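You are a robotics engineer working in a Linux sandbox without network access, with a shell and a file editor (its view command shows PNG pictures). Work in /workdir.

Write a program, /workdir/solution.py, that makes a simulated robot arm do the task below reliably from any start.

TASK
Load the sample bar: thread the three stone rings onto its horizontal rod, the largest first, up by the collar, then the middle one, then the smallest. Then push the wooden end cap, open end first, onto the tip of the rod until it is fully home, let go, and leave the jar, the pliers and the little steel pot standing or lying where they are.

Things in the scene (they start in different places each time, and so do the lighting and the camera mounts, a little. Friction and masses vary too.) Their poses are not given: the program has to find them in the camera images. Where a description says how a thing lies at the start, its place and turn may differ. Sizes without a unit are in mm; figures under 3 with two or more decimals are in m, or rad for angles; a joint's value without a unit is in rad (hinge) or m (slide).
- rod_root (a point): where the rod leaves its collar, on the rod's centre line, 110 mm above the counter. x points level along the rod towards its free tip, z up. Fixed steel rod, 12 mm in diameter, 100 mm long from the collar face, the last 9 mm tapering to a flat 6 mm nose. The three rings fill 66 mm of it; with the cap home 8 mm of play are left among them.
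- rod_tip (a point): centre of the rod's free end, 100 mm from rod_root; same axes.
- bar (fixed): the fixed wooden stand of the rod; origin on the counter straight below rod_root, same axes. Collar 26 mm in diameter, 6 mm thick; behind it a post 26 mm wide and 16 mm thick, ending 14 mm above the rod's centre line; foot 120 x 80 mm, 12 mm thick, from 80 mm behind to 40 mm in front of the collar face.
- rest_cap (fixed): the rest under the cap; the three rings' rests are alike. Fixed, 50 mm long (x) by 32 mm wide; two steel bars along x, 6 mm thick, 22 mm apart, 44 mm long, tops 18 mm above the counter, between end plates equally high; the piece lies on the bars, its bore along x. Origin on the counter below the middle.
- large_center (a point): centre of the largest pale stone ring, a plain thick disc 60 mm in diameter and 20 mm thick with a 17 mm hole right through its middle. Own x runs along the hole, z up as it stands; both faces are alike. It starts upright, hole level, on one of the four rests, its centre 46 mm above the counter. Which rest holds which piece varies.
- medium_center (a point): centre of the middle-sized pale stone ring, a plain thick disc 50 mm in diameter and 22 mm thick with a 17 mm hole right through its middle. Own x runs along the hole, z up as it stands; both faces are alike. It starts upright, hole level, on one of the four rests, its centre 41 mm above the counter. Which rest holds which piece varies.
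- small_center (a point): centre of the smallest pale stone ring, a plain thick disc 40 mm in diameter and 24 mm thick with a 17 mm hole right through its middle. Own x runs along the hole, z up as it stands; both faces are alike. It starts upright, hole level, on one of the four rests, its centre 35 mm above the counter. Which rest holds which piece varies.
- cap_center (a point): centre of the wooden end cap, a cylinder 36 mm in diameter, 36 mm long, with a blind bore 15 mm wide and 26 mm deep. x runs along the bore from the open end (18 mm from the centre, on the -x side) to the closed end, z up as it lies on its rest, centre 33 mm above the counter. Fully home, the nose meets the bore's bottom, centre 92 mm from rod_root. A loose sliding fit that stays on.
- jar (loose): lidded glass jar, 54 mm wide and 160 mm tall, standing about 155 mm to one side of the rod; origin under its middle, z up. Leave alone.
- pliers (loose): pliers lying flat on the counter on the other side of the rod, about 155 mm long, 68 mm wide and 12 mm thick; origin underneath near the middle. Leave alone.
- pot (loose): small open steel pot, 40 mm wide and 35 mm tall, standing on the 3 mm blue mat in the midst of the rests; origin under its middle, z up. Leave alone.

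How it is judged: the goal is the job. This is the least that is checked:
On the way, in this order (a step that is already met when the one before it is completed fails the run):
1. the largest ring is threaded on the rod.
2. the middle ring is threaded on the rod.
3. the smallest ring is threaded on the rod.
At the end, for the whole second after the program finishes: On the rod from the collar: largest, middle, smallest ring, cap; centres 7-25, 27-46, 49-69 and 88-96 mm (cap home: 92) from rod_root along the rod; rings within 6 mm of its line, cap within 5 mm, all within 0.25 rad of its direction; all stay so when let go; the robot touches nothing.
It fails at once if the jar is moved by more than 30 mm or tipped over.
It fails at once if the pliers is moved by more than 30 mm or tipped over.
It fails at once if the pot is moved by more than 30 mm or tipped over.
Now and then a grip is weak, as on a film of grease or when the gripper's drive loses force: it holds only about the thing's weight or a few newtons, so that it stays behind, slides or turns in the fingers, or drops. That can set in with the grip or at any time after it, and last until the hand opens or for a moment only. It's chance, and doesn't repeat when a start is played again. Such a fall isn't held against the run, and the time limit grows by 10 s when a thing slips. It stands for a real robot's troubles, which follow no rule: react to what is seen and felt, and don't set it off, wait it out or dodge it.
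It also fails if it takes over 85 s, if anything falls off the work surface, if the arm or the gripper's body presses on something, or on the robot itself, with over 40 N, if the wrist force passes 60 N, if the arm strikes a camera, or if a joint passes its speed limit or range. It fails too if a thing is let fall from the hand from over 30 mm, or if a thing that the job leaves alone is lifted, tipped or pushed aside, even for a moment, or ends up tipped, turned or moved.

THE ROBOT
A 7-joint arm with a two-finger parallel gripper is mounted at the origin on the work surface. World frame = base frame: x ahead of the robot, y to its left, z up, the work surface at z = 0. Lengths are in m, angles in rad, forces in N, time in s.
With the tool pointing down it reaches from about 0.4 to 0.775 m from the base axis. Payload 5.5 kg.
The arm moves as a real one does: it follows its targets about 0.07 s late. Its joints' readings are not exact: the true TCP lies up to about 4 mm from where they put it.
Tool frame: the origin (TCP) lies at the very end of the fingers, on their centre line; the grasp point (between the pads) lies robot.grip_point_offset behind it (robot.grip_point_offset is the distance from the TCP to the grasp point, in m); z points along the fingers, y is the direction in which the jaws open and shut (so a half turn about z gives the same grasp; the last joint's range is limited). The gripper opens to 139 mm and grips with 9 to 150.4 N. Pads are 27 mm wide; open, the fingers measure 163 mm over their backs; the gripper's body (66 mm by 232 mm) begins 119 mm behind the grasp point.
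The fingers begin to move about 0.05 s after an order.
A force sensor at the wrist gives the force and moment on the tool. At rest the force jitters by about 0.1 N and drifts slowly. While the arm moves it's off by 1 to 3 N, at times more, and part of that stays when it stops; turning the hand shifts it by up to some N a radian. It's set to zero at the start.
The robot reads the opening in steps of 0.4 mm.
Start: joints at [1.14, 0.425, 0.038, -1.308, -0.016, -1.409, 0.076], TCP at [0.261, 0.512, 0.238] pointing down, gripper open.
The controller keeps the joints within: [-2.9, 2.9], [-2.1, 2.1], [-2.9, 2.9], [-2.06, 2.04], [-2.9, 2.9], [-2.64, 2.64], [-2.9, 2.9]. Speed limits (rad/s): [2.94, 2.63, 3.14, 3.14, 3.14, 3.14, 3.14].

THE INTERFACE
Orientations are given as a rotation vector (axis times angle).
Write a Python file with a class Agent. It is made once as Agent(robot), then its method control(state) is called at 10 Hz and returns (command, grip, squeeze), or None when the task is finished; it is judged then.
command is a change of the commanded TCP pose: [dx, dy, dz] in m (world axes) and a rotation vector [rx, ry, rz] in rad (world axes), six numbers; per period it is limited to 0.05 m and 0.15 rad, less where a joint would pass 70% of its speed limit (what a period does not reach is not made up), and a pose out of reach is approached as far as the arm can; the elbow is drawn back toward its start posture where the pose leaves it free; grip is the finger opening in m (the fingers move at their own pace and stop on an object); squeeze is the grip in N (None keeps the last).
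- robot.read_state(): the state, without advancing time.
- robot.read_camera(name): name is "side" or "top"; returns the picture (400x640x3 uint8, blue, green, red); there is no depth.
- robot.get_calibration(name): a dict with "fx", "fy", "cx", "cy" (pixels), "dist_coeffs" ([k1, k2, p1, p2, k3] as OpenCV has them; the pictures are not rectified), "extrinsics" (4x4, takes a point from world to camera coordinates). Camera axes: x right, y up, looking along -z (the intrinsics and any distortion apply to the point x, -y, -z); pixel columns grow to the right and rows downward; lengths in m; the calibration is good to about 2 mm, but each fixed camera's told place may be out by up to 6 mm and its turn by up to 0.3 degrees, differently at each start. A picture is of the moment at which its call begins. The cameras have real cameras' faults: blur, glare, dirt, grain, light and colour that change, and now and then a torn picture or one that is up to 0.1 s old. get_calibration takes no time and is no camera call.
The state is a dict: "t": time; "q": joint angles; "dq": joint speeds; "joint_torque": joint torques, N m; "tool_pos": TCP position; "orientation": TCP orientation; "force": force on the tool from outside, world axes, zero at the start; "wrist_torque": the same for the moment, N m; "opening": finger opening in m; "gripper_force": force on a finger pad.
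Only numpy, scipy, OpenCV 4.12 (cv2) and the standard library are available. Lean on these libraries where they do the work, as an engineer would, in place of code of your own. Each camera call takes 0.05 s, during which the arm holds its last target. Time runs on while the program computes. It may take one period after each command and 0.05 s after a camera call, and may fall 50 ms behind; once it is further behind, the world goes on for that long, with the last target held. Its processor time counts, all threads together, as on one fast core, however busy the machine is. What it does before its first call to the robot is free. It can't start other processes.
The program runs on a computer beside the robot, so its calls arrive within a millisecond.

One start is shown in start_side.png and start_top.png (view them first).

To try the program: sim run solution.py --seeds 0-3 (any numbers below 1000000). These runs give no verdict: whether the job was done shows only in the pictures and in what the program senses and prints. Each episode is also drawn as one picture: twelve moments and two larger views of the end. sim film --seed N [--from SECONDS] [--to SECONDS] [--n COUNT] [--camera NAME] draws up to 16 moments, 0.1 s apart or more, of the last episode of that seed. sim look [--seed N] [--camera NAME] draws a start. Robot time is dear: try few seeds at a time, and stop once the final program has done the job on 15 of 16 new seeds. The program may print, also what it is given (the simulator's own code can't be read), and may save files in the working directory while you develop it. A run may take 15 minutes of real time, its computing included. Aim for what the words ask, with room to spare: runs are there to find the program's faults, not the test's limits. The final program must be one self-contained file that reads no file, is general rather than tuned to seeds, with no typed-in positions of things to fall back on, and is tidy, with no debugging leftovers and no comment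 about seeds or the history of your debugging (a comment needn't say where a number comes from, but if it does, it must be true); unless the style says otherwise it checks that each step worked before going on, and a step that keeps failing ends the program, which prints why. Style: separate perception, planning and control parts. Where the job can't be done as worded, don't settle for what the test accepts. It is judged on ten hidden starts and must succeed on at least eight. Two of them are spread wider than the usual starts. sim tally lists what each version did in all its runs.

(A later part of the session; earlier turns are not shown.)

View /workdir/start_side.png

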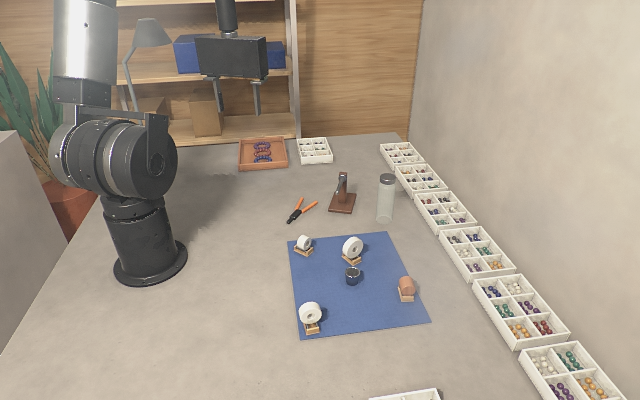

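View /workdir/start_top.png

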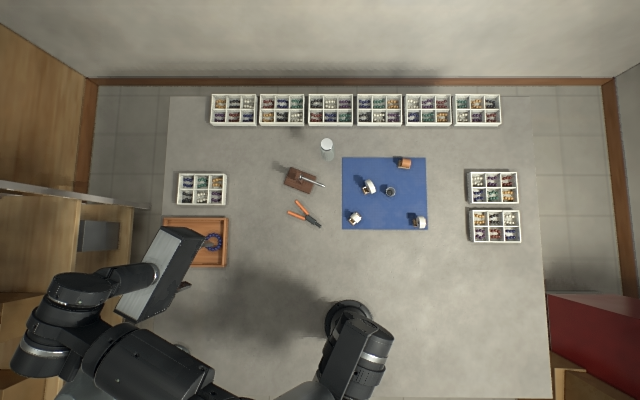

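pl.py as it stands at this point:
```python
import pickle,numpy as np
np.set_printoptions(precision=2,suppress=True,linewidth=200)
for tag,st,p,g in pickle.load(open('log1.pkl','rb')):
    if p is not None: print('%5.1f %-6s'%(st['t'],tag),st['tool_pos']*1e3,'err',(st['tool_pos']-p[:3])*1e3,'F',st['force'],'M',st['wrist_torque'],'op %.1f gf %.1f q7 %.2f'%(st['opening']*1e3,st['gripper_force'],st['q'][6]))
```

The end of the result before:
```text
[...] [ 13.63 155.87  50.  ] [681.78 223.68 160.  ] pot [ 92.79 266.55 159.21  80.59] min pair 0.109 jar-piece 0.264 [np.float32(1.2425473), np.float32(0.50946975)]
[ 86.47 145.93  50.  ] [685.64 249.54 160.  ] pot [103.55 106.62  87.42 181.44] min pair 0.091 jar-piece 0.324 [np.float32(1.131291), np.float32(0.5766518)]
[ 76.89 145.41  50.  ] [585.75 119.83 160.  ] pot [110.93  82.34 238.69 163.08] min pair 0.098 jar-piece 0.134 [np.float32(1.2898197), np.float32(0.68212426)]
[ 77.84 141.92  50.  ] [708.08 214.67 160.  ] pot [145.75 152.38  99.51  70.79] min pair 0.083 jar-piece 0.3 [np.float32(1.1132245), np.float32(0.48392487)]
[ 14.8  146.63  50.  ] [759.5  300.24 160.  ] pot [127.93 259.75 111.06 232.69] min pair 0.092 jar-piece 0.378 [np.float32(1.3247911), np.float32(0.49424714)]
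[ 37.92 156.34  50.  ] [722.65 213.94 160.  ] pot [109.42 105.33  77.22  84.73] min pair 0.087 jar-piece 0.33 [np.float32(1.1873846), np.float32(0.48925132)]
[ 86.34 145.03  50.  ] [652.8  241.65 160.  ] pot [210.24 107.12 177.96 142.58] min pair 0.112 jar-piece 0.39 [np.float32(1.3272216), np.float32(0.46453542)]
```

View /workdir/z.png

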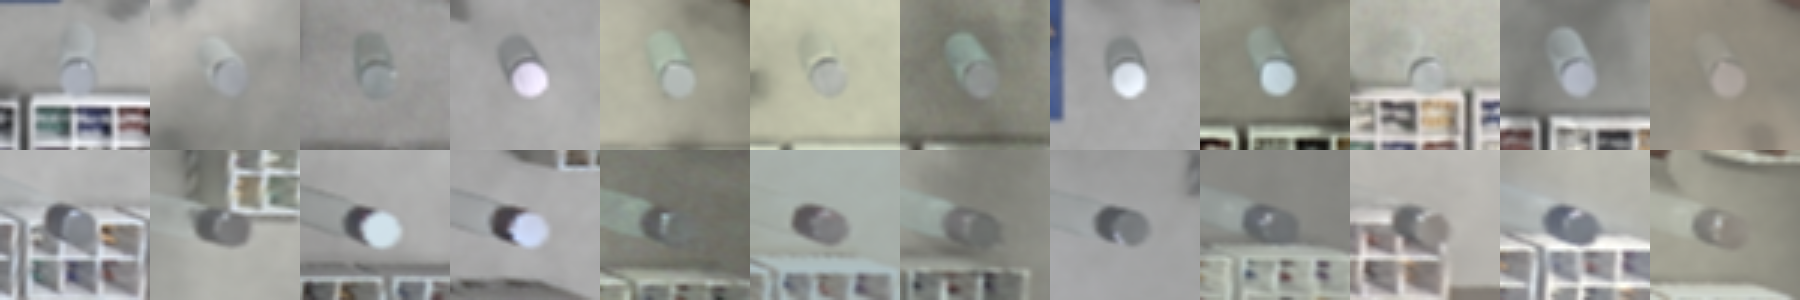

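```bash
cd /workdir; cat > p_plan.py <<'E'
# ----------------------------------------------------------------------------
# Planning
#
# A hand pose is the TCP's x, y, z, then the yaw and the tilt of the tool's x axis.
# The jaws always open level, and at tilt 0 the fingers point straight down.
# ----------------------------------------------------------------------------

TRAVEL_HEIGHT = 0.125
GRIP_DEPTH = 0.014
GRIP_SETBACK = 0.0035
WRIST_RANGE = 2.7


def hand_rotation(pose):
    """The hand's axes: x across the pads, y along the jaws, z from the tips to the wrist."""
    return Rotation.from_euler("ZY", pose[3:])


def wrist_yaw(place, yaw):
    """`yaw` on the branch that the last joint can take, and how far that joint is turned."""
    bearing = np.arctan2(place[1], place[0])
    turn = wrap(yaw - bearing)
    return bearing + turn, abs(turn)


@dataclass(frozen=True)
class Hold:
    """How a piece sits in the hand: its centre from the TCP and its axes, in the hand's axes."""
    kind: Kind
    offset: np.ndarray
    turn: Rotation

    @classmethod
    def between(cls, kind, hand, piece):
        back = hand_rotation(hand).inv()
        return cls(kind, back.apply(piece.centre - hand[:3]), back * Rotation.from_matrix(piece.rotation))

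    def piece(self, hand):
        rotation = hand_rotation(hand)
        x, y, z = (rotation * self.turn).as_matrix().T
        return thing(piece_mesh(self.kind, False), hand[:3] + rotation.apply(self.offset),
                     np.arctan2(-y[0], y[1]), np.arctan2(-x[2], z[2]))

    def hand(self, centre, yaw):
        """The hand pose that puts the piece at `centre` with its bore level, along `yaw`."""
        rotation = Rotation.from_euler("Z", yaw) * self.turn.inv()
        hand_yaw, tilt, _ = rotation.as_euler("ZYX")
        return np.r_[centre - rotation.apply(self.offset), wrist_yaw(centre, hand_yaw)[0], tilt]


class Planner:
    """Grasps and paths for the scene that perception keeps."""

    def __init__(self, things):
        self.things = things

    @property
    def rod(self):
        return self.things["stand"]

    def on_rod(self, distance, rise=0.0):
        return self.rod.centre + distance * self.rod.axis + rise * UP

    def along_rod(self, point):
        return (point - self.rod.centre) @ self.rod.axis

    def astride_rod(self, distance, rise, near_yaw):
        """The upright hand pose with its jaws across the rod, turned least from `near_yaw`."""
        place = self.on_rod(distance, rise)
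        options = [wrist_yaw(place, self.rod.pose[3] + half) for half in (0, np.pi)]
        yaw, _ = min(options, key=lambda o: abs(o[0] - near_yaw) + 10 * (o[1] > WRIST_RANGE))
        return np.r_[place, yaw, 0]

    def gate(self, like):
        """A pose ahead of the rod from which it is reached without passing the jar."""
        return np.r_[self.on_rod(0.185)[:2], TRAVEL_HEIGHT, like[3:]]

    def opening_for(self, kind, hand):
        """As wide as is useful, but no nearer to the pot than to the piece."""
        pot = np.abs(hand_rotation([0, 0, 0, hand[3], 0]).inv().apply(self.things["pot"].centre - hand[:3]))
        corner = np.array([PAD_WIDTH / 2, kind.radius + FINGER_THICKNESS])
        room = np.linalg.norm(np.maximum(pot[:2] - corner, 0)) - POT_RADIUS
        return 2 * (kind.radius + np.clip(room / 2, 0.003, 0.009))

    def grasp(self, kind, piece, near_yaw):
        """The hand pose that grips `piece` across its rim, and the hold that results."""
        options = []
        for reverse in (0,) if kind is CAP else (0, np.pi):
            facing = piece.at(piece.pose + [0, 0, 0, reverse, 0])
            place = facing.centre + GRIP_SETBACK * facing.axis - min(GRIP_DEPTH, kind.rest_height - 0.021) * UP
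            for half in (0, np.pi):
                yaw, turn = wrist_yaw(place, facing.pose[3] + half)
                end_yaw, end_turn = wrist_yaw(self.on_rod(0.05), self.rod.pose[3] + half)
                hand = np.r_[place, yaw, 0]
                cost = abs(yaw - near_yaw) + abs(end_yaw - yaw) + 100 * max(max(turn, end_turn) - WRIST_RANGE, 0)
                options.append((cost, hand, Hold.between(kind, hand, facing)))
        return min(options, key=lambda option: option[0])[1:]


def raised(pose, height=TRAVEL_HEIGHT):
    return np.r_[pose[:2], max(pose[2], height), pose[3:]]


def shifted(pose, shift):
    return pose + np.r_[shift, 0, 0]


def trajectory(start, legs):
    """One pose per period along (pose, speed) legs, with starts, stops and corners rounded."""
    poses = np.array([start] + [pose for pose, _ in legs])
    changes = np.diff(poses, axis=0)
    times = np.maximum(np.linalg.norm(changes[:, :3], axis=1) / [speed for _, speed in legs],
                       np.linalg.norm(changes[:, 3:], axis=1) / 1.3)
    times = np.r_[0, np.cumsum(times + 1e-6)]
    count = int(np.ceil(times[-1] / PERIOD))
    ticks = np.arange(-1, count + 3) * times[-1] / count
    return np.transpose([np.convolve(np.interp(ticks, times, p), np.ones(3) / 3, "valid") for p in poses.T])


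E
cat > p_ctl.py <<'E'
# ----------------------------------------------------------------------------
# Control
#
# Every motion is a generator that yields one command per period.
# ----------------------------------------------------------------------------

FAST, BRISK, CAREFUL, FEELING = 0.35, 0.16, 0.06, 0.018
STIFFNESS = 5000.0
SQUEEZE, LIGHT_SQUEEZE = 30.0, 9.0


class Setback(Exception):
    """An attempt that went wrong but can be made again; the message says how."""


class Arm:
    """Keeps the commanded hand pose and moves it, freely or until something is felt."""

    def __init__(self, state):
        self.state = state
        self.pose = self.measured()
        self.grip, self.squeeze = state["opening"], SQUEEZE
        self.force_zero = np.zeros(3)

    @property
    def force(self):
        return self.state["force"] - self.force_zero

    @property
    def opening(self):
        return self.state["opening"]

    def measured(self):
        hand = Rotation.from_rotvec(self.state["orientation"]) * Rotation.from_euler("X", np.pi)
        yaw, tilt, _ = hand.as_euler("ZYX")
        return np.r_[self.state["tool_pos"], wrist_yaw(self.state["tool_pos"], yaw)[0], tilt]

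    def command(self, pose):
        turn = hand_rotation(pose) * hand_rotation(self.pose).inv()
        change, self.pose = np.r_[pose[:3] - self.pose[:3], turn.as_rotvec()], np.array(pose)
        return change, self.grip, self.squeeze

    def wait(self, periods):
        for _ in range(periods):
            yield self.command(self.pose)

    def move(self, *legs, check=None):
        for pose in trajectory(self.pose, legs):
            yield self.command(pose)
            if check:
                check()

    def settle(self):
        """Wait until the hand is at its target, and make up what the arm has dropped of it."""
        for _ in range(2):
            for _ in range(6):
                yield from self.wait(1)
                error = self.measured() - self.pose
                if np.linalg.norm(error[:3]) < 0.0012 and np.abs(self.state["dq"]).max() < 0.03:
                    break
            if np.linalg.norm(error[:3]) < 0.003 and np.abs(error[3:]).max() < 0.02:
                self.force_zero = self.state["force"].copy()
                return
            if np.linalg.norm(self.force) > 8:
                raise Setback("the hand ran into something")
            target, self.pose = self.pose, self.measured()
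            yield from self.move((target, CAREFUL))
        raise Setback("the arm cannot reach its target")

    def set_fingers(self, opening):
        """Move the fingers and wait until they have stopped."""
        self.grip = opening
        yield from self.wait(1)
        for _ in range(10):
            before = self.opening
            yield from self.wait(1)
            if abs(self.opening - before) < 0.0005 or abs(self.opening - opening) < 0.002:
                return

    def feel(self, direction, reach, force, speed=FEELING):
        """Advance until `force` resists; gives the TCP's place then, or None if nothing did."""
        for _ in range(int(np.ceil(reach / (speed * PERIOD)))):
            yield self.command(shifted(self.pose, direction * speed * PERIOD))
            if -self.force @ direction > force:
                return self.state["tool_pos"].copy()
        return None


class Job:
    """The task, step by step, each checked before the next."""

    def __init__(self, robot, state):
        self.robot, self.arm = robot, Arm(state)
        self.park_pose = self.arm.pose.copy()
        self.sight = Perception({name: robot.get_calibration(name) for name in ("side", "top")})
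        self.plan = None

    def look(self, count, names=("side", "top")):
        return self.sight.pictures({n: [self.robot.read_camera(n) for _ in range(count)] for n in names})

    def run(self):
        self.sight.survey(self.look(5))
        self.plan = Planner(self.sight.things)
        yield from self.touch_rod()
        for kind in KINDS:
            hold = yield from self.pick(kind)
            yield from self.carry(hold)
            yield from self.thread(hold)
        yield from self.press_cap()

    def touch_rod(self):
        """Pinch the rod and touch its tip, then correct the cameras by what was felt."""
        arm, plan = self.arm, self.plan
        axis, across = plan.rod.axis, np.cross(UP, plan.rod.axis)
        astride = plan.astride_rod(0.062, -0.011, arm.pose[3])
        arm.grip, arm.squeeze = 0.050, LIGHT_SQUEEZE
        yield from arm.move((raised(astride, JAR_HEIGHT + 0.04), FAST), (astride, BRISK))
        yield from arm.settle()
        while arm.grip > 0.008 and arm.state["gripper_force"] < 3:
            arm.grip -= 0.008
            yield from arm.wait(1)
        yield from arm.wait(2)
        if not 2 * ROD_RADIUS - 0.003 < arm.opening < 0.048:
            raise Failure("the rod is not where the cameras show it")
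        slack = max(arm.opening / 2 - ROD_RADIUS, 0) * np.sign(arm.force @ across)
        sideways = (arm.state["tool_pos"] - plan.rod.centre) @ across + slack
        arm.grip = 0.050
        yield from arm.wait(1)
        ahead = plan.astride_rod(ROD_LENGTH + PAD_WIDTH / 2 + 0.016, -0.011, arm.pose[3])
        yield from arm.move((shifted(ahead, sideways * across), BRISK))
        arm.squeeze = SQUEEZE
        yield from arm.set_fingers(0.0)
        yield from arm.settle()
        touch = yield from arm.feel(-axis, 0.034, 3)
        if touch is None:
            raise Failure("the rod's tip is not where the cameras show it")
        tip = plan.on_rod(plan.along_rod(touch) - PAD_WIDTH / 2) + sideways * across
        self.sight.adjust({"tip": tip})

    def check_hold(self, kind):
        if self.arm.opening < 1.8 * kind.radius:
            raise Setback(f"the {kind.name} slipped out of the fingers")

    def pick(self, kind):
        arm, plan = self.arm, self.plan
        hand, hold = plan.grasp(kind, plan.things[kind], arm.pose[3])
        yield from arm.move((plan.gate(arm.pose), 0.25))
        arm.grip = plan.opening_for(kind, hand)
        yield from arm.move((raised(hand), FAST), (shifted(hand, (kind.radius + 0.02) * UP), BRISK), (hand, 0.09))
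        yield from arm.settle()
        yield from arm.set_fingers(0.0)
        if abs(arm.opening - 2 * kind.radius) > 0.004:
            raise Setback(f"the fingers did not close on the {kind.name}")
        return hold

    def carry(self, hold):
        arm, plan, kind = self.arm, self.plan, hold.kind
        ready = hold.hand(plan.on_rod(ROD_LENGTH + kind.length / 2 + 0.008), plan.rod.pose[3])
        yield from arm.move((raised(arm.pose), BRISK), (plan.gate(ready), FAST), (ready, BRISK),
                            check=lambda: self.check_hold(kind))
        yield from arm.settle()

    def slide_on(self, hold, limit):
        """Slide the piece along the rod, yielding sideways; gives where it was stopped, or None."""
        arm, plan, kind = self.arm, self.plan, hold.kind
        axis = plan.rod.axis
        while True:
            self.check_hold(kind)
            distance = plan.along_rod(hold.piece(arm.measured()).centre)
            resistance = arm.force @ axis
            side_force = arm.force - resistance * axis
            size = np.linalg.norm(side_force)
            if resistance > min(6 + size, 18):
                return distance
            if distance < limit:
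                return None
            free = kind.seat + 0.012 < distance < ROD_LENGTH + kind.length / 2 - 0.010 and resistance < 3
            give = 0.6 * side_force * max(1 - 1.5 / max(size, 1e-6), 0) / STIFFNESS
            yield arm.command(shifted(arm.pose, give - axis * (0.05 if free else FEELING) * PERIOD))

    def thread(self, hold):
        arm, plan, kind = self.arm, self.plan, hold.kind
        stop = yield from self.slide_on(hold, kind.seat - 0.006)
        self.note("stop", kind, stop, arm.force, hold.piece(arm.measured()).centre - plan.on_rod(stop or 0))
        if stop is None or stop > kind.seat + 0.005:
            raise Setback("not home")
        relieve = plan.rod.axis * (plan.along_rod(arm.state["tool_pos"]) - plan.along_rod(arm.pose[:3]))
        yield arm.command(shifted(arm.pose, relieve - 0.001 * UP))
        yield from arm.wait(1)
        yield from arm.set_fingers(2 * kind.radius + 0.018)

    def press_cap(self):
        arm, plan = self.arm, self.plan
        end = CAP.seat + CAP.length / 2 + PAD_WIDTH / 2
        yield from arm.move((plan.astride_rod(end + 0.014, -0.011, arm.pose[3]), BRISK))
        yield from arm.set_fingers(0.0)
        yield from arm.settle()
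        touch = yield from arm.feel(-plan.rod.axis, 0.02, 6)
        self.note("press", touch is not None and plan.along_rod(touch) - end)
        yield from arm.move((plan.gate(arm.pose), BRISK))

    def note(self, *a):
        pass


class Agent:
    def __init__(self, robot):
        self.robot, self.job, self.steps = robot, None, None

    def control(self, state):
        if self.job is None:
            self.job = Job(self.robot, state)
            self.steps = self.job.run()
        self.job.arm.state = state
        try:
            return next(self.steps, None)
        except (Failure, Setback) as reason:
            print(f"Stopped: {reason}.")
            return None
E
cat > p_dev.py <<'E'

import pickle, os
np.set_printoptions(precision=4,suppress=True,linewidth=200)
LOG={'st':[],'looks':[],'notes':[]}
_J=Job
class Job(_J):
    tag=''
    def note(s,*a): print('%.1f'%s.arm.state['t'],*[getattr(x,'name',x) for x in a])
    def look(s,count,names=("side","top")):
        fr={n:[s.robot.read_camera(n) for _ in range(count)] for n in names}
        LOG['looks'].append(dict(t=s.arm.state['t'],tag=s.tag,fr=fr,hand=s.arm.measured(),op=s.arm.opening))
        return s.sight.pictures(fr)
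    def touch_rod(s):
        a=s.plan.on_rod(.1); yield from _J.touch_rod(s); s.note('tip moved',(s.plan.on_rod(.1)-a)*1e3); LOG['tip']=s.plan.on_rod(.1)
    def carry(s,hold):
        s.tag='carry'; yield from _J.carry(s,hold); s.look(2,('side',)); LOG['looks'][-1].update(kind=KINDS.index(hold.kind),piece=hold.piece(s.arm.measured()).pose); s.tag='thread'
    def pick(s,k):
        s.tag='pick'; return (yield from _J.pick(s,k))
    def run(s):
        LOG['cal']={n:s.robot.get_calibration(n) for n in('side','top')}
        try: yield from _J.run(s)
        except Setback as e:
            s.note('SETBACK',e); s.tag='park'
            yield from s.arm.wait(3)
            if s.arm.opening<.02:
                yield from s.arm.move((raised(s.arm.pose,.22),BRISK),(s.park_pose,FAST)); yield from s.arm.wait(3); s.look(4)
_A=Agent
class Agent(_A):
    def control(s,st):
        r=_A.control(s,st); LOG['st'].append((s.job.tag,st,s.job.arm.pose.copy(),s.job.arm.grip))
        if r is None:
            os.makedirs('/workdir/logs',exist_ok=True); n=len(os.listdir('/workdir/logs')); pickle.dump(LOG,open('/workdir/logs/%d.pkl'%n,'wb')); print('log',n)
        return r
E
cat > mk.sh <<'E'
cat p_head.py p_perc.py p_plan.py p_ctl.py > solution.py; cat solution.py p_dev.py > dev.py
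E
cat > pl.py <<'E'
import pickle,numpy as np,sys
np.set_printoptions(precision=1,suppress=True,linewidth=200)
for tag,st,p,g in pickle.load(open('logs/%s.pkl'%sys.argv[1],'rb'))['st']:
    if float(sys.argv[2])<=st['t']<=float(sys.argv[3]): print('%5.1f %-6s'%(st['t'],tag),st['tool_pos']*1e3,'err',(st['tool_pos']-p[:3])*1e3,'F',st['force'],'op %.1f gf %.1f'%(st['opening']*1e3,st['gripper_force']))
E
sh mk.sh; time sim run dev.py --seeds 0-1
```

```text
seed 0: ran (43.08 s, 1.07 s of it while the program computed)
  peaks (forces smoothed over 0.04 s; joint_speed as a share of its limit): {'wrist_N': 16.21, 'joint_speed': 0.57}
  printed:
    7.3 tip moved [-2.9629  5.5886  0.    ]
    15.8 stop large ring 0.009218804309510498 [-4.3535 -9.5926  2.0546] [ 0.0004 -0.0002  0.0001]
    24.6 stop middle ring 0.03291503177992258 [-3.2664 -7.1388  1.4663] [ 0.0003 -0.0001  0.0001]
    32.1 stop small ring 0.055625658676683294 [-2.9485 -7.2965  1.5418] [ 0.0003 -0.0001  0.0002]
    38.9 stop cap 0.09323307892961298 [-6.4814 -9.9064  0.0345] [ 0.     -0.     -0.0003]
    41.1 press 0.0015934899071831377
    log 0
seed 1: ran (46.28 s, 1.18 s of it while the program computed)
  peaks (forces smoothed over 0.04 s; joint_speed as a share of its limit): {'wrist_N': 13.98, 'joint_speed': 0.46}
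  printed:
    6.9 tip moved [-2.487   1.7384  0.    ]
    15.9 stop large ring 0.01163864786014476 [ 4.5381 -8.8308 -1.0794] [0.0001 0.     0.0001]
    26.2 stop middle ring 0.03193562918746747 [ 4.5343 -8.7906 -0.4026] [0.0001 0.     0.    ]
    33.5 stop small ring 0.05497633229427178 [ 2.2166 -8.7991 -1.0801] [-0.0002 -0.0001  0.0002]
    42.1 stop cap 0.09539656992386954 [  5.0197 -11.2398  -1.3533] [0.0001 0.0001 0.0001]
    44.3 press 0.001509515655530147
    log 1
seed 0 drawn, picture: /workdir/pics/film_16_0.png
seed 1 drawn, picture: /workdir/pics/film_16_1.png
2 run

real	1m46.205s
user	0m0.059s
sys	0m0.013s
```

View /workdir/pics/film_16_1.png

```bash
cd /workdir; python3 pl.py 1 3 17; python3 pl.py 1 39 47
```

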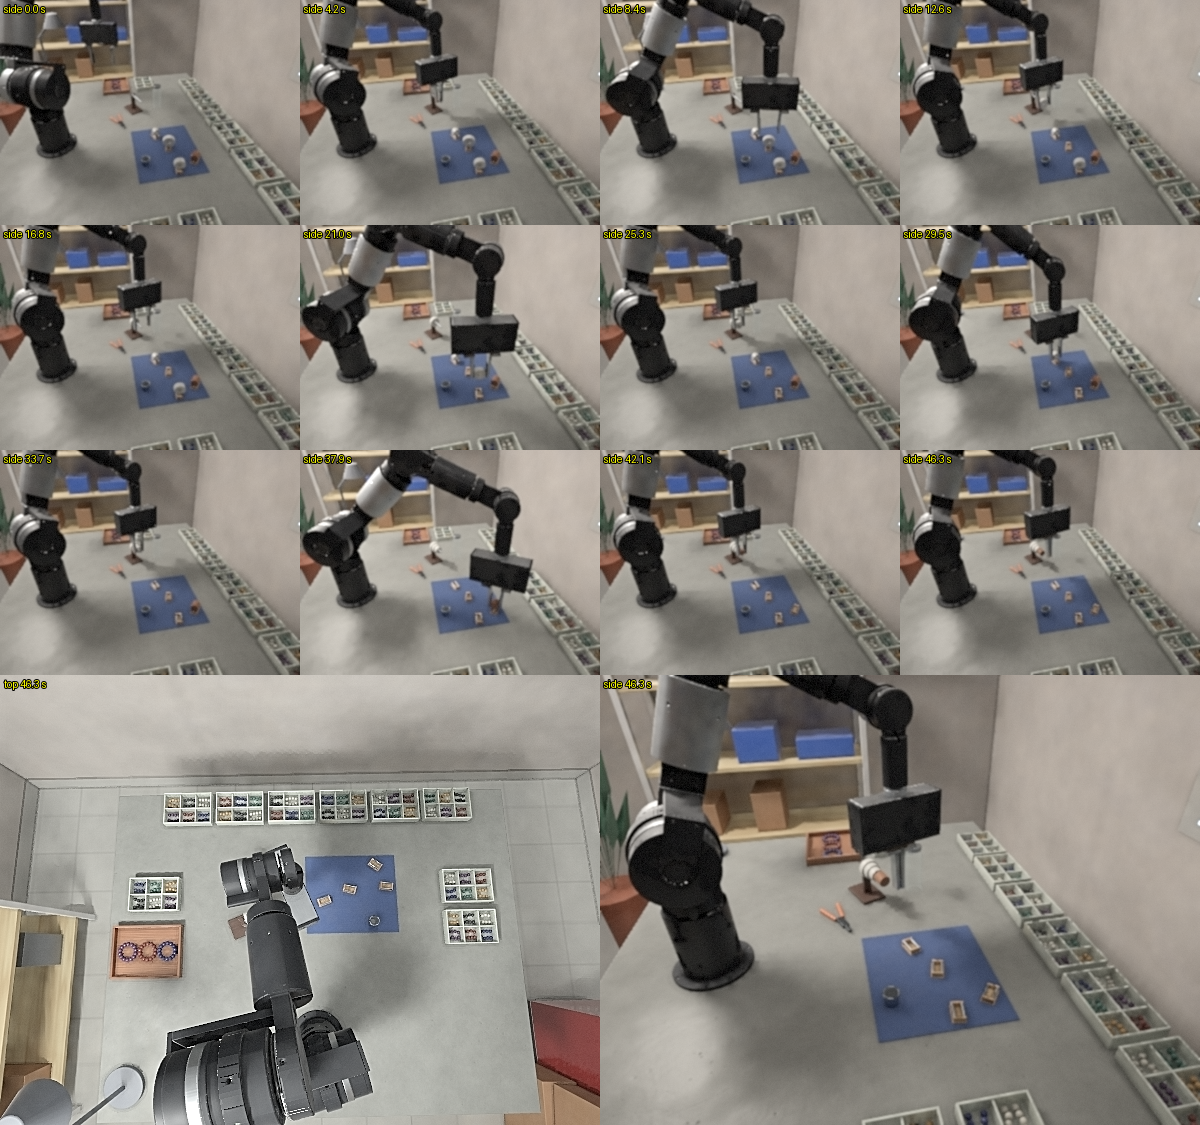

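```text
  3.1        [458.6 191.8 185.8] err [ 1.5 -0.1 26. ] F [ 1.3 -1.7 -0.4] op 50.0 gf 0.0
  3.2        [459.2 190.7 171.1] err [ 2.  -1.2 26.4] F [ 0.5 -0.2  0. ] op 50.0 gf 0.0
  3.3        [458.7 191.6 155.7] err [ 1.5 -0.3 26.3] F [ 0.7  1.2 -0.7] op 50.0 gf 0.0
  3.4        [458.6 192.1 140.5] err [ 1.4  0.1 26.3] F [ 0.2 -0.9 -0.5] op 50.0 gf 0.0
  3.5        [458.6 192.2 125.3] err [ 1.4  0.3 21.2] F [ 0.8  0.5 -0.4] op 50.0 gf 0.0
  3.6        [458.  191.9 111.4] err [ 0.8  0.  12.4] F [-0.5 -0.1 -2.2] op 50.0 gf 0.0
  3.7        [457.5 191.7 102.2] err [ 0.3 -0.2  3.2] F [-0.4  0.3 -2.1] op 50.0 gf 0.0
  3.8        [457.2 191.6  98.8] err [ 0.  -0.3 -0.2] F [ 0.1  0.7 -1. ] op 50.0 gf 0.0
  3.9        [457.2 191.7  98.9] err [ 0.1 -0.2 -0.1] F [ 0.2  0.4 -0.2] op 45.3 gf 0.0
  4.0        [457.2 191.8  99. ] err [ 0.1 -0.1 -0. ] F [0.2 0.8 0. ] op 37.8 gf 0.0
  4.1        [457.3 191.9  99.1] err [ 0.1 -0.   0.1] F [0.2 0.5 0.2] op 29.9 gf 0.0
  4.2        [457.3 191.9  99.1] err [ 0.1 -0.   0.1] F [0.3 0.6 0. ] op 22.1 gf 0.0
  4.3        [456.7 191.6  99. ] err [-0.5 -0.3 -0. ] F [-15.1  -5.    6.9] op 14.2 gf 7.3
  4.4        [455.6 191.2  98.9] err [-1.5 -0.7 -0.1] F [-9.4 -2.   8.4] op 11.8 gf 9.0
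  4.5        [455.6 191.2  98.9] err [-1.5 -0.7 -0.1] F [-8.5 -1.7  6.6] op 11.8 gf 9.0
  4.6        [456.5 191.6  98.9] err [-2.2  3.9 -0.1] F [1.3 0.5 0.6] op 18.1 gf 0.0
  4.7        [457.2 191.1  99. ] err [-4.6 11.9 -0. ] F [ 0.2  1.3 -0.2] op 42.2 gf 0.0
  4.8        [459.3 185.9  99.1] err [-7.1 19.4  0.1] F [-0.1  1.1 -0.2] op 48.9 gf 0.0
  4.9        [463.5 175.3  99.5] err [-7.6 21.5  0.5] F [0.1 1.  0. ] op 50.0 gf 0.0
  5.0        [469.  161.2  99.9] err [-6.7 20.1  0.9] F [-0.5 -0.7  1.5] op 50.0 gf 0.0
  5.1        [474.1 147.8  99.7] err [-4.7 15.1  0.7] F [-0.5  1.1  0. ] op 50.0 gf 0.0
  5.2        [478.4 136.1  99.3] err [-1.9  7.6  0.3] F [ 1.  -0.5  0.9] op 50.0 gf 0.0
  5.3        [480.5 129.2  98.9] err [ 0.1  0.7 -0.1] F [ 0.2 -0.9 -0.5] op 50.0 gf 0.0
  5.4        [481.  127.2  98.9] err [ 0.7 -1.3 -0.1] F [ 0.4 -0.3  0. ] op 43.7 gf 0.0
  5.5        [480.8 127.5  98.8] err [ 0.5 -1.  -0.2] F [ 0.2  0.8 -0.1] op 18.1 gf 0.0
  5.6        [480.7 127.9  98.8] err [ 0.3 -0.6 -0.2] F [0.3 0.7 0.1] op 2.4 gf 0.0
  5.7        [480.6 128.5  98.8] err [ 0.2 -0.  -0.2] F [ 0.2  0.5 -0.1] op 0.4 gf 0.0
  5.8        [480.5 128.8  98.7] err [ 0.8 -1.4 -0.3] F [ 0.3  0.6 -0.1] op 0.4 gf 0.0
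  5.9        [480.5 129.3  98.7] err [ 1.4 -2.6 -0.3] F [ 0.4  0.2 -0.1] op 0.4 gf 0.0
  6.0        [479.7 130.9  98.8] err [ 1.3 -2.7 -0.2] F [-0.6 -0.  -0.1] op 0.4 gf 0.0
  6.1        [478.8 132.7  98.9] err [ 1.1 -2.5 -0.1] F [0.8 0.2 0.3] op 0.4 gf 0.0
  6.2        [478.  134.3  99. ] err [ 0.9 -2.5  0. ] F [0.3 0.5 0.2] op 0.4 gf 0.0
  6.3        [477.2 135.9  99.1] err [ 0.8 -2.6  0.1] F [ 0.3  0.4 -0.1] op 0.4 gf 0.0
  6.4        [476.4 137.5  99. ] err [ 0.7 -2.7  0. ] F [-0.1  0.6 -0.3] op 0.4 gf 0.0
  6.5        [475.9 139.1  99. ] err [ 0.8 -2.7  0. ] F [ 0.4  0.3 -0.3] op 0.4 gf 0.0
  6.6        [475.3 140.9  99. ] err [ 0.9 -2.7  0. ] F [0.1 0.5 0.3] op 0.4 gf 0.0
  6.7        [474.8 142.5  99. ] err [ 1.  -2.7  0. ] F [-0.2 -0.1 -0.1] op 0.4 gf 0.0
  6.8        [474.1 144.2  99. ] err [ 1.1 -2.7  0. ] F [-0.2  0.6 -0.2] op 0.4 gf 0.0
  6.9 pick   [473.6 145.8  99. ] err [-1.8  4.5 -2.1] F [ 1.6 -2.7 -0.4] op 0.4 gf 2.0
  7.0 pick   [473.8 145.2  99.4] err [-6.  15.2 -6.1] F [-0.3  1.7 -0.6] op 0.4 gf 0.0
  7.1 pick   [476.1 139.2 102.1] err [-10.4  26.2  -9.9] F [-0.7  2.6  0. ] op 0.4 gf 0.0
  7.2 pick   [482.  125.3 107.8] err [-11.1  29.2 -10.7] F [-1.4  2.4 -1.4] op 0.4 gf 0.0
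  7.3 pick   [489.5 106.8 114.8] err [-8.1 22.  -8.1] F [ 0.7 -2.  -0.7] op 0.4 gf 0.0
  7.4 pick   [496.   90.3 120.7] err [-3.8 11.1 -4.3] F [-0.2 -1.3  0.8] op 0.4 gf 0.0
  7.5 pick   [499.5  80.7 124.3] err [-3.1 12.7 -0.7] F [ 1.  -1.1  0.8] op 0.4 gf 0.0
  7.6 pick   [501.6  75.4 126. ] err [-6.5 29.7  1. ] F [-0.5  2.3  0.6] op 6.7 gf 0.0
  7.7 pick   [505.3  62.2 126.5] err [-11.2  50.    1.5] F [-0.7  0.8  1. ] op 32.3 gf 0.0
  7.8 pick   [512.   35.9 126.6] err [-12.7  57.2   1.6] F [-1.   0.6  2.2] op 61.1 gf 0.0
  7.9 pick   [520.6   0.2 126.5] err [-12.5  55.1   1.5] F [ 0.6  1.4 -0.8] op 76.0 gf 0.0
  8.0 pick   [528.7 -34.7 126. ] err [-12.7  53.7   1. ] F [-1.   0.4  2. ] op 77.6 gf 0.0
  8.1 pick   [537.  -68.4 125.9] err [-11.8  49.5   2.7] F [-1.1  0.9  0.8] op 78.0 gf 0.0
  8.2 pick   [ 545.  -101.2  125.2] err [-8.3 35.1  9.2] F [ 0.3 -0.6 -0.6] op 78.0 gf 0.0
  8.3 pick   [ 550.9 -128.4  120.9] err [-4.2 15.2 17.3] F [-0.7 -1.5  2. ] op 78.0 gf 0.0
  8.4 pick   [ 553.1 -143.5  111.1] err [-2.   0.1 21.8] F [-0.6 -3.4  1.6] op 78.0 gf 0.0
  8.5 pick   [ 555.  -146.4   97.8] err [-0.1 -2.8 20.5] F [ 1.1 -0.6 -1. ] op 78.0 gf 0.0
  8.6 pick   [ 554.9 -143.2   84.3] err [-0.2  0.4 16.7] F [ 0.   1.7 -1. ] op 78.0 gf 0.0
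  8.7 pick   [ 555.5 -141.6   73.3] err [ 0.4  2.  14.7] F [ 0.3  0.8 -1.2] op 78.0 gf 0.0
  8.8 pick   [ 555.7 -142.    64.1] err [ 0.6  1.6 14.4] F [ 0.8 -0.  -0.5] op 78.0 gf 0.0
  8.9 pick   [ 555.7 -142.8   55.3] err [ 0.6  0.8 14.5] F [-0.1 -0.7 -0.1] op 78.0 gf 0.0
  9.0 pick   [ 555.5 -143.3   46.3] err [ 0.4  0.3 11.4] F [-0.1 -0.4  0.1] op 78.0 gf 0.0
  9.1 pick   [ 555.  -143.4   38. ] err [-0.1  0.2  6. ] F [ 0.  -0.3 -0.8] op 78.0 gf 0.0
  9.2 pick   [ 554.6 -143.5   32.7] err [-0.5  0.2  0.7] F [ 0.1  0.3 -0.4] op 78.0 gf 0.0
  9.3 pick   [ 554.7 -143.6   31.1] err [-0.4  0.  -0.9] F [ 0.3  0.3 -0.2] op 78.0 gf 0.0
  9.4 pick   [ 554.8 -143.6   31. ] err [-0.3 -0.  -1. ] F [-0.3  0.1 -0. ] op 78.0 gf 0.0
  9.5 pick   [ 555.1 -143.7   31.5] err [-0.  -0.  -0.5] F [0.1 0.4 0.1] op 78.0 gf 0.0
  9.6 pick   [ 555.3 -143.7   32. ] err [ 0.2 -0.1 -0. ] F [0.  0.3 0.4] op 78.0 gf 0.0
  9.7 pick   [ 555.3 -143.7   32.1] err [ 0.2 -0.   0.1] F [0.1 0.2 0.1] op 78.0 gf 0.0
  9.8 pick   [ 555.2 -143.6   32. ] err [ 0.1 -0.   0. ] F [0.3 0.1 0.1] op 78.0 gf 0.0
  9.9 pick   [ 555.2 -143.6   32. ] err [ 0.1 -0.  -0. ] F [0.2 0.2 0.1] op 71.7 gf 0.0
 10.0 pick   [ 555.3 -143.6   32. ] err [ 0.2 -0.  -0. ] F [ 0.7  0.2 -1.6] op 60.3 gf 30.0
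 10.1 carry  [ 555.  -143.6   31.9] err [-0.1  0.  -5.4] F [ 0.4  0.1 -1.3] op 60.3 gf 30.0
 10.2 carry  [ 554.9 -143.6   32.9] err [ -0.2   0.  -14.8] F [ 0.6  0.3 -2.1] op 60.3 gf 30.0
 10.3 carry  [ 553.6 -143.4   39.5] err [ -1.5   0.3 -24. ] F [ 0.8 -0.8 -2.7] op 60.3 gf 30.0
 10.4 carry  [ 554.2 -143.5   53. ] err [ -0.9   0.1 -26.2] F [ 0.9 -0.4 -2.5] op 60.3 gf 30.0
 10.5 carry  [ 555.4 -143.8   70.4] err [  0.3  -0.1 -24.6] F [ 1.8 -0.9 -1.5] op 60.3 gf 30.0
 10.6 carry  [ 555.9 -143.8   87.2] err [  1.   -1.3 -23.1] F [ 0.6  0.9 -1.7] op 60.3 gf 30.0
 10.7 carry  [ 555.7 -143.6  102.7] err [  3.9 -13.2 -17.5] F [-0.4 -1.5 -0.8] op 60.3 gf 30.0
 10.8 carry  [ 554.6 -140.5  115.6] err [  8.5 -33.5  -9.4] F [ 0.7 -0.7 -1.8] op 60.3 gf 30.0
 10.9 carry  [ 550.4 -124.9  123. ] err [ 12.6 -51.3  -2. ] F [ 0.4 -3.6 -1.1] op 60.3 gf 30.0
 11.0 carry  [542.3 -95.8 125.6] err [ 12.8 -55.7   0.6] F [ 1.1 -2.9  0.9] op 60.3 gf 30.0
 11.1 carry  [533.8 -59.8 126. ] err [ 12.6 -53.2   1. ] F [-3.  -0.3  1.6] op 60.3 gf 30.0
 11.2 carry  [525.7 -25.2 126.6] err [ 12.8 -52.    1.6] F [-0.6  0.9 -0.2] op 60.3 gf 30.0
 11.3 carry  [517.3   8.3 126.7] err [ 12.4 -49.    2.6] F [ 0.3  2.7 -0.7] op 60.3 gf 30.0
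 11.4 carry  [509.2  41.  126.4] err [ 11.  -40.2   5.5] F [-0.2  0.6 -0.4] op 60.3 gf 30.0
 11.5 carry  [501.8  69.8 124.9] err [  9.5 -28.5   9.3] F [-0.1  2.6 -2.1] op 60.3 gf 30.0
 11.6 carry  [495.3  91.2 121. ] err [  8.3 -20.4  12. ] F [-1.2  2.3 -0.8] op 60.3 gf 30.0
 11.7 carry  [489.8 106.4 115.5] err [  8.  -18.6  13. ] F [-0.9 -0.5 -1.5] op 60.3 gf 30.0
 11.8 carry  [484.8 119.4 108.9] err [  6.5 -14.5  10.7] F [ 1.5  1.1 -1.9] op 60.3 gf 30.0
 11.9 carry  [479.8 130.5 102.2] err [ 3.3 -7.7  6.2] F [-1.3  2.2 -0.6] op 60.3 gf 30.0
 12.0 carry  [477.  137.1  97.7] err [ 0.5 -1.2  1.7] F [ 0.4  0.3 -2.1] op 60.3 gf 30.0
 12.1 carry  [475.9 139.1  95.9] err [-0.6  0.8 -0.1] F [ 0.6  1.5 -2.4] op 60.3 gf 30.0
 12.2 carry  [475.8 137.6  95.7] err [-0.7 -0.7 -0.3] F [ 0.1  0.3 -1.4] op 60.3 gf 30.0
 12.3 carry  [476.5 137.1  96.1] err [-0.1 -1.2  0.1] F [ 0.4  0.3 -1.6] op 60.3 gf 30.0
 12.4 carry  [476.7 137.4  96.1] err [ 0.2 -0.9  0.1] F [ 0.4  0.4 -1.6] op 60.3 gf 30.0
 12.5 carry  [476.7 137.8  96.1] err [ 0.2 -0.5  0.1] F [-0.   0.5 -1.2] op 60.3 gf 30.0
 12.6 thread [476.8 138.1  96. ] err [ 0.9 -1.9 -0. ] F [ 0.3  0.7 -1.5] op 60.3 gf 30.0
 12.8 thread [476.6 138.7  96. ] err [ 1.4 -2.9 -0. ] F [ 0.1  0.  -1.2] op 60.3 gf 30.0
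 12.9 thread [475.9 140.5  96.1] err [ 1.4 -2.8  0.1] F [ 0.6  0.3 -1.3] op 60.3 gf 30.0
 13.0 thread [475.2 142.5  96.1] err [ 1.3 -2.5  0.1] F [ 0.5 -0.  -1.3] op 60.3 gf 30.0
 13.1 thread [474.4 144.2  96. ] err [ 1.2 -2.4 -0. ] F [ 0.1  1.  -1.5] op 60.3 gf 30.0
 13.2 thread [473.8 145.9  96. ] err [ 1.2 -2.5 -0. ] F [ 0.4  0.8 -1.1] op 60.3 gf 30.0
 13.3 thread [473.1 147.5  96. ] err [ 1.2 -2.5  0. ] F [ 0.7  0.9 -1.5] op 60.3 gf 30.0
 13.4 thread [472.5 149.1  96. ] err [ 1.3 -2.6  0. ] F [ 0.2  0.9 -1.7] op 60.3 gf 30.0
 13.5 thread [471.8 150.8  96. ] err [ 1.2 -2.6  0. ] F [-0.1 -0.  -1.5] op 60.3 gf 30.0
 13.6 thread [471.2 152.4  96. ] err [ 1.2 -2.6  0. ] F [-0.3  0.2 -1.6] op 60.3 gf 30.0
 13.7 thread [470.5 154.1  96. ] err [ 1.2 -2.6  0. ] F [ 0.7  0.1 -1.8] op 60.3 gf 30.0
 13.8 thread [469.8 155.8  96. ] err [ 2.4 -5.6  0. ] F [ 0.3  0.2 -1.4] op 60.3 gf 30.0
 13.9 thread [468.9 158.1  96. ] err [ 3.3 -7.9  0. ] F [ 1.1 -1.1 -1.3] op 60.3 gf 30.0
 14.0 thread [467.  163.2  96. ] err [ 3.3 -7.5  0. ] F [ 0.2  0.9 -0.9] op 60.3 gf 30.0
 14.1 thread [465.1 168.4  96. ] err [ 3.1 -7.   0. ] F [ 1.   0.4 -1.4] op 60.3 gf 30.0
 14.2 thread [463.2 173.   96.1] err [ 3.1 -6.9  0.1] F [ 1.7  0.  -0.4] op 60.3 gf 30.0
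 14.3 thread [461.4 177.6  96.1] err [ 3.1 -7.   0.1] F [ 0.1  0.3 -0.9] op 60.3 gf 30.0
 14.4 thread [459.5 182.1  96.2] err [ 3.1 -7.2  0.2] F [ 0.1  0.3 -0.7] op 60.3 gf 30.0
 14.5 thread [457.5 186.7  96.2] err [ 3.  -7.3  0.2] F [-0.2  1.2 -2.1] op 60.3 gf 30.0
 14.6 thread [455.5 191.2  96. ] err [ 2.8 -7.4  0. ] F [-0.2  1.1 -1.7] op 60.3 gf 30.0
 14.7 thread [453.5 195.7  95.8] err [ 2.6 -7.5 -0.2] F [ 0.3  0.2 -1.6] op 60.3 gf 30.0
 14.8 thread [451.9 200.5  95.9] err [ 2.8 -7.4 -0.1] F [ 0.8 -0.  -1.7] op 60.3 gf 30.0
 14.9 thread [450.2 205.2  95.9] err [ 3.  -7.3 -0.1] F [ 0.7  0.2 -0.5] op 60.3 gf 30.0
 15.0 thread [448.4 209.9  96. ] err [ 3.  -7.3 -0. ] F [ 0.4  0.1 -0.9] op 60.3 gf 30.0
 15.1 thread [446.5 214.5  96. ] err [ 3.  -7.3 -0. ] F [ 0.6  0.1 -1.1] op 60.3 gf 30.0
 15.2 thread [444.7 219.2  96. ] err [ 3.  -7.3 -0. ] F [ 0.2  0.1 -2.2] op 60.3 gf 30.0
 15.3 thread [442.9 223.8  96. ] err [ 3.  -7.3  0. ] F [ 0.1  1.  -1.9] op 60.3 gf 30.0
 15.4 thread [441.  228.5  96. ] err [ 1.8 -4.3  0. ] F [ 1.  -0.4 -1.1] op 60.3 gf 30.0
 15.5 thread [439.5 232.5  96. ] err [ 0.9 -2.  -0. ] F [-0.1  0.8 -1.3] op 60.3 gf 30.0
 15.6 thread [438.9 233.8  96. ] err [ 1.  -2.4 -0. ] F [-0.   0.  -1.8] op 60.3 gf 30.0
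 15.7 thread [438.5 234.9  96. ] err [ 1.2 -2.9  0. ] F [ 0.2  0.5 -2. ] op 60.3 gf 30.0
 15.8 thread [437.8 236.6  96. ] err [ 1.3 -2.9  0. ] F [ 0.3  0.5 -2. ] op 60.3 gf 30.0
 15.9 thread [437.5 237.2  96.1] err [0.1 0.  1.1] F [ 4.9 -8.2 -2.6] op 60.3 gf 30.0
 16.0 thread [437.4 237.1  95.9] err [-0.1 -0.1  0.9] F [ 2.1 -3.  -1.1] op 60.3 gf 30.0
 16.1 thread [437.1 236.9  95.3] err [-0.4 -0.3  0.3] F [ 0.5 -1.  -1.7] op 60.3 gf 30.0
 16.2 thread [437.2 237.   95. ] err [-0.3 -0.2 -0. ] F [0.1 0.6 0. ] op 66.6 gf 0.0
 16.3 pick   [437.2 236.9  95. ] err [-3.3  7.2 -1.5] F [ 0.2  0.3 -0.2] op 76.4 gf 0.0
 16.4 pick   [438.  235.6  95.1] err [-8.4 20.9 -4.1] F [-0.4  2.3  0.1] op 78.0 gf 0.0
 16.5 pick   [441.9 226.   96.2] err [-13.4  34.   -7.4] F [-1.6  2.  -0.9] op 78.0 gf 0.0
 16.6 pick   [449.1 207.6  99.6] err [-15.1  38.1  -8.3] F [-1.2  1.9 -1.2] op 78.0 gf 0.0
 16.7 pick   [458.9 183.8 104.5] err [-14.2  36.8  -7.7] F [0.9 0.5 1.5] op 78.0 gf 0.0
 16.8 pick   [468.3 160.3 109.1] err [-13.7  36.   -7.3] F [ 0.1  1.5 -0.3] op 78.0 gf 0.0
 16.9 pick   [477.3 137.7 113.6] err [-13.6  35.9  -7.2] F [0.6 0.8 0.6] op 78.0 gf 0.0
 17.0 pick   [486.5 115.2 118.6] err [-10.3  28.4  -4.9] F [-0.7  0.5  2.1] op 78.0 gf 0.0
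 39.1 carry  [567.1 -68.7 127.1] err [ 22.8 -50.6   2.1] F [-0.6  1.6 -1.2] op 35.5 gf 29.8
 39.2 carry  [552.8 -37.3 127. ] err [ 22.8 -50.6   2. ] F [1.1 1.8 0.8] op 35.5 gf 29.8
 39.3 carry  [538.5  -5.9 127. ] err [ 22.9 -50.7   2. ] F [-2.4  0.9  0.1] op 35.5 gf 29.8
 39.4 carry  [524.2  25.6 127. ] err [ 20.2 -45.2   4.1] F [-1.6  2.4 -0.8] op 35.5 gf 29.8
 39.5 carry  [511.   55.8 126.8] err [ 15.6 -34.9   8.3] F [-1.1  3.6 -0.1] op 35.5 gf 29.8
 39.6 carry  [500.9  80.  124.5] err [ 11.  -24.5  12.7] F [ 0.1  1.3 -0.7] op 35.5 gf 29.8
 39.7 carry  [493.6  97.7 119.2] err [  8.9 -19.9  14.3] F [-0.3  2.4 -0.1] op 35.5 gf 29.8
 39.8 carry  [488.6 111.  112.4] err [  7.4 -15.4  12.1] F [0.  0.9 0.7] op 35.5 gf 29.8
 39.9 carry  [483.7 122.1 105.6] err [ 4.3 -8.7  7.6] F [-0.8  0.2 -1.1] op 35.5 gf 29.8
 40.0 carry  [480.6 129.2 100.7] err [ 1.1 -1.7  2.7] F [-0.5  0.7 -1.4] op 35.5 gf 29.8
 40.1 carry  [479.1 131.4  98.4] err [-0.3  0.6  0.4] F [-0.5  1.  -1.1] op 35.5 gf 29.9
 40.2 carry  [478.8 130.1  97.9] err [-0.6 -0.8 -0.1] F [ 0.1  0.6 -1. ] op 35.5 gf 29.8
 40.3 carry  [479.4 129.6  98.2] err [-0.  -1.2  0.2] F [ 0.5  0.6 -0. ] op 35.5 gf 29.8
 40.4 carry  [479.6 130.   98.2] err [ 0.2 -0.9  0.2] F [0.2 0.4 0.1] op 35.5 gf 29.8
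 40.5 carry  [479.6 130.4  98.1] err [ 0.2 -0.5  0.1] F [ 0.2  0.5 -0.3] op 35.5 gf 29.8
 40.6 thread [479.7 130.6  98. ] err [ 0.9 -1.9  0. ] F [ 0.4  0.4 -0.4] op 35.5 gf 29.8
 40.8 thread [479.5 131.3  98. ] err [ 1.3 -2.9 -0. ] F [0.4 0.7 0.1] op 35.5 gf 29.8
 40.9 thread [478.9 133.   98.1] err [ 1.4 -2.9  0.1] F [-0.2  0.8  0.2] op 35.5 gf 29.8
 41.0 thread [478.1 135.   98.1] err [ 1.3 -2.6  0.1] F [0.3 0.6 0.5] op 35.5 gf 29.8
 41.1 thread [477.4 136.8  98. ] err [ 1.2 -2.4  0. ] F [0.6 0.4 0. ] op 35.5 gf 29.8
 41.2 thread [476.7 138.4  98. ] err [ 1.2 -2.5 -0. ] F [ 0.8  0.4 -0.4] op 35.5 gf 29.8
 41.3 thread [476.1 140.   98. ] err [ 1.2 -2.5  0. ] F [0.8 0.7 0.2] op 35.5 gf 29.8
 41.4 thread [475.4 141.7  98. ] err [ 1.2 -2.6  0. ] F [0.  0.2 0.5] op 35.5 gf 29.8
 41.5 thread [474.8 143.3  98. ] err [ 1.3 -2.6  0. ] F [ 0.1 -0.   0.3] op 35.5 gf 29.8
 41.6 thread [474.1 145.   98. ] err [ 1.3 -2.6  0. ] F [ 0.1 -0.1 -0. ] op 35.5 gf 29.8
 41.7 thread [473.4 146.7  98. ] err [ 1.3 -2.6  0. ] F [-0.   0.8 -0.4] op 35.5 gf 29.8
 41.8 thread [472.8 148.3  98. ] err [ 2.4 -5.6  0. ] F [-0.   0.6 -0.1] op 35.5 gf 29.8
 41.9 thread [471.8 150.7  98. ] err [ 3.3 -7.9 -0. ] F [ 0.6 -1.3 -0.2] op 35.5 gf 29.8
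 42.0 thread [469.9 155.7  98. ] err [ 2.  -4.6  0. ] F [ 0.3  0.4 -0.3] op 35.5 gf 29.8
 42.1 thread [468.4 159.4  98.1] err [0.1 0.1 1.1] F [  5.4 -10.8  -1.8] op 35.5 gf 29.9
 42.2 thread [468.1 159.1  98.1] err [-0.1 -0.2  1.1] F [ 2.5 -3.5  0.9] op 35.5 gf 29.9
 42.3 thread [467.7 158.9  97.2] err [-0.5 -0.4  0.2] F [ 0.5 -1.4  5.5] op 35.5 gf 29.9
 42.4 thread [467.9 159.3  97. ] err [-0.4 -0.1 -0. ] F [0.4 0.5 0.5] op 41.8 gf 0.0
 42.5 thread [467.9 159.5  96.9] err [-1.9  4.2 -0.3] F [0.2 0.4 0.2] op 52.4 gf 0.0
 42.6 thread [468.5 158.7  97. ] err [-4.4 11.4 -0.6] F [-0.3  2.2  0.4] op 54.0 gf 0.0
 42.7 thread [471.1 154.1  97.5] err [-6.5 18.8 -0.9] F [-0.   1.6  0.9] op 54.0 gf 0.0
 42.8 thread [475.3 144.1  98.1] err [-5.6 16.7 -0.7] F [0.7 0.8 0.2] op 54.0 gf 0.0
 42.9 thread [479.8 131.4  98.6] err [-2.6  8.  -0.4] F [ 1.1 -0.5 -0.1] op 54.0 gf 0.0
 43.0 thread [482.3 123.8  98.7] err [-0.1  0.4 -0.3] F [ 0.9 -1.4 -0.2] op 54.0 gf 0.0
 43.1 thread [483.  121.8  98.8] err [ 0.6 -1.6 -0.2] F [0.5 0.2 0. ] op 47.7 gf 0.0
 43.2 thread [482.7 122.6  98.9] err [ 0.4 -0.9 -0.1] F [0.2 0.7 0.2] op 22.1 gf 0.0
 43.3 thread [482.6 123.3  99.1] err [ 0.2 -0.1  0.1] F [0.1 0.7 0.3] op 3.2 gf 0.0
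 43.4 thread [482.6 123.5  99.1] err [0.2 0.1 0.1] F [0.  0.4 0.3] op 0.4 gf 0.0
 43.5 thread [482.5 123.5  99. ] err [ 0.8 -1.6  0. ] F [0.3 0.4 0.2] op 0.4 gf 0.0
 43.6 thread [482.3 123.8  99. ] err [ 1.2 -2.9 -0. ] F [ 0.1 -0.   0.2] op 0.4 gf 0.0
 43.7 thread [481.6 125.7  99. ] err [ 1.2 -2.8  0. ] F [ 0.1 -0.2  0.6] op 0.4 gf 0.0
 43.8 thread [481.  127.6  99. ] err [ 1.2 -2.5  0. ] F [0.2 0.8 0.3] op 0.4 gf 0.0
 43.9 thread [480.4 129.4  99.1] err [ 1.3 -2.4  0.1] F [0.4 0.2 0.3] op 0.4 gf 0.0
 44.0 thread [479.8 131.   99.1] err [ 1.4 -2.5  0.1] F [0.3 0.6 0. ] op 0.4 gf 0.0
 44.1 thread [479.  132.6  99.1] err [ 1.3 -2.5  0.1] F [ 0.2 -0.   0.3] op 0.4 gf 0.0
 44.2 thread [478.1 134.1  99. ] err [ 1.  -2.7 -0. ] F [0.4 0.  0.4] op 0.4 gf 0.1
 44.3 thread [477.7 135.   99. ] err [-0.9  2.  -1.7] F [ 3.3 -6.9  5. ] op 0.4 gf 4.2
 44.4 thread [477.7 134.8  99.2] err [-3.9  9.5 -5. ] F [ 1.  -0.2  0.9] op 0.4 gf 0.9
 44.5 thread [478.4 131.6 100.8] err [-7.8 17.8 -8.6] F [-0.7  1.7 -0.8] op 0.4 gf 0.0
 44.6 thread [482.5 122.1 105.2] err [-8.3 19.8 -9.4] F [ 0.2  0.5 -0.3] op 0.4 gf 0.0
 44.7 thread [488.1 109.  111.3] err [-7.2 18.3 -8.5] F [-0.5  0.  -1.4] op 0.4 gf 0.0
 44.8 thread [493.   96.6 117. ] err [-5.3 13.5 -6.3] F [ 1.6 -0.1 -0.4] op 0.4 gf 0.0
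 44.9 thread [497.3  86.  121.6] err [-2.5  6.7 -3.4] F [ 1.6 -1.2  0.4] op 0.4 gf 0.0
 45.0 thread [499.7  79.8 124.3] err [-0.2  0.5 -0.7] F [ 0.2 -1.  -0.7] op 0.4 gf 0.0
```

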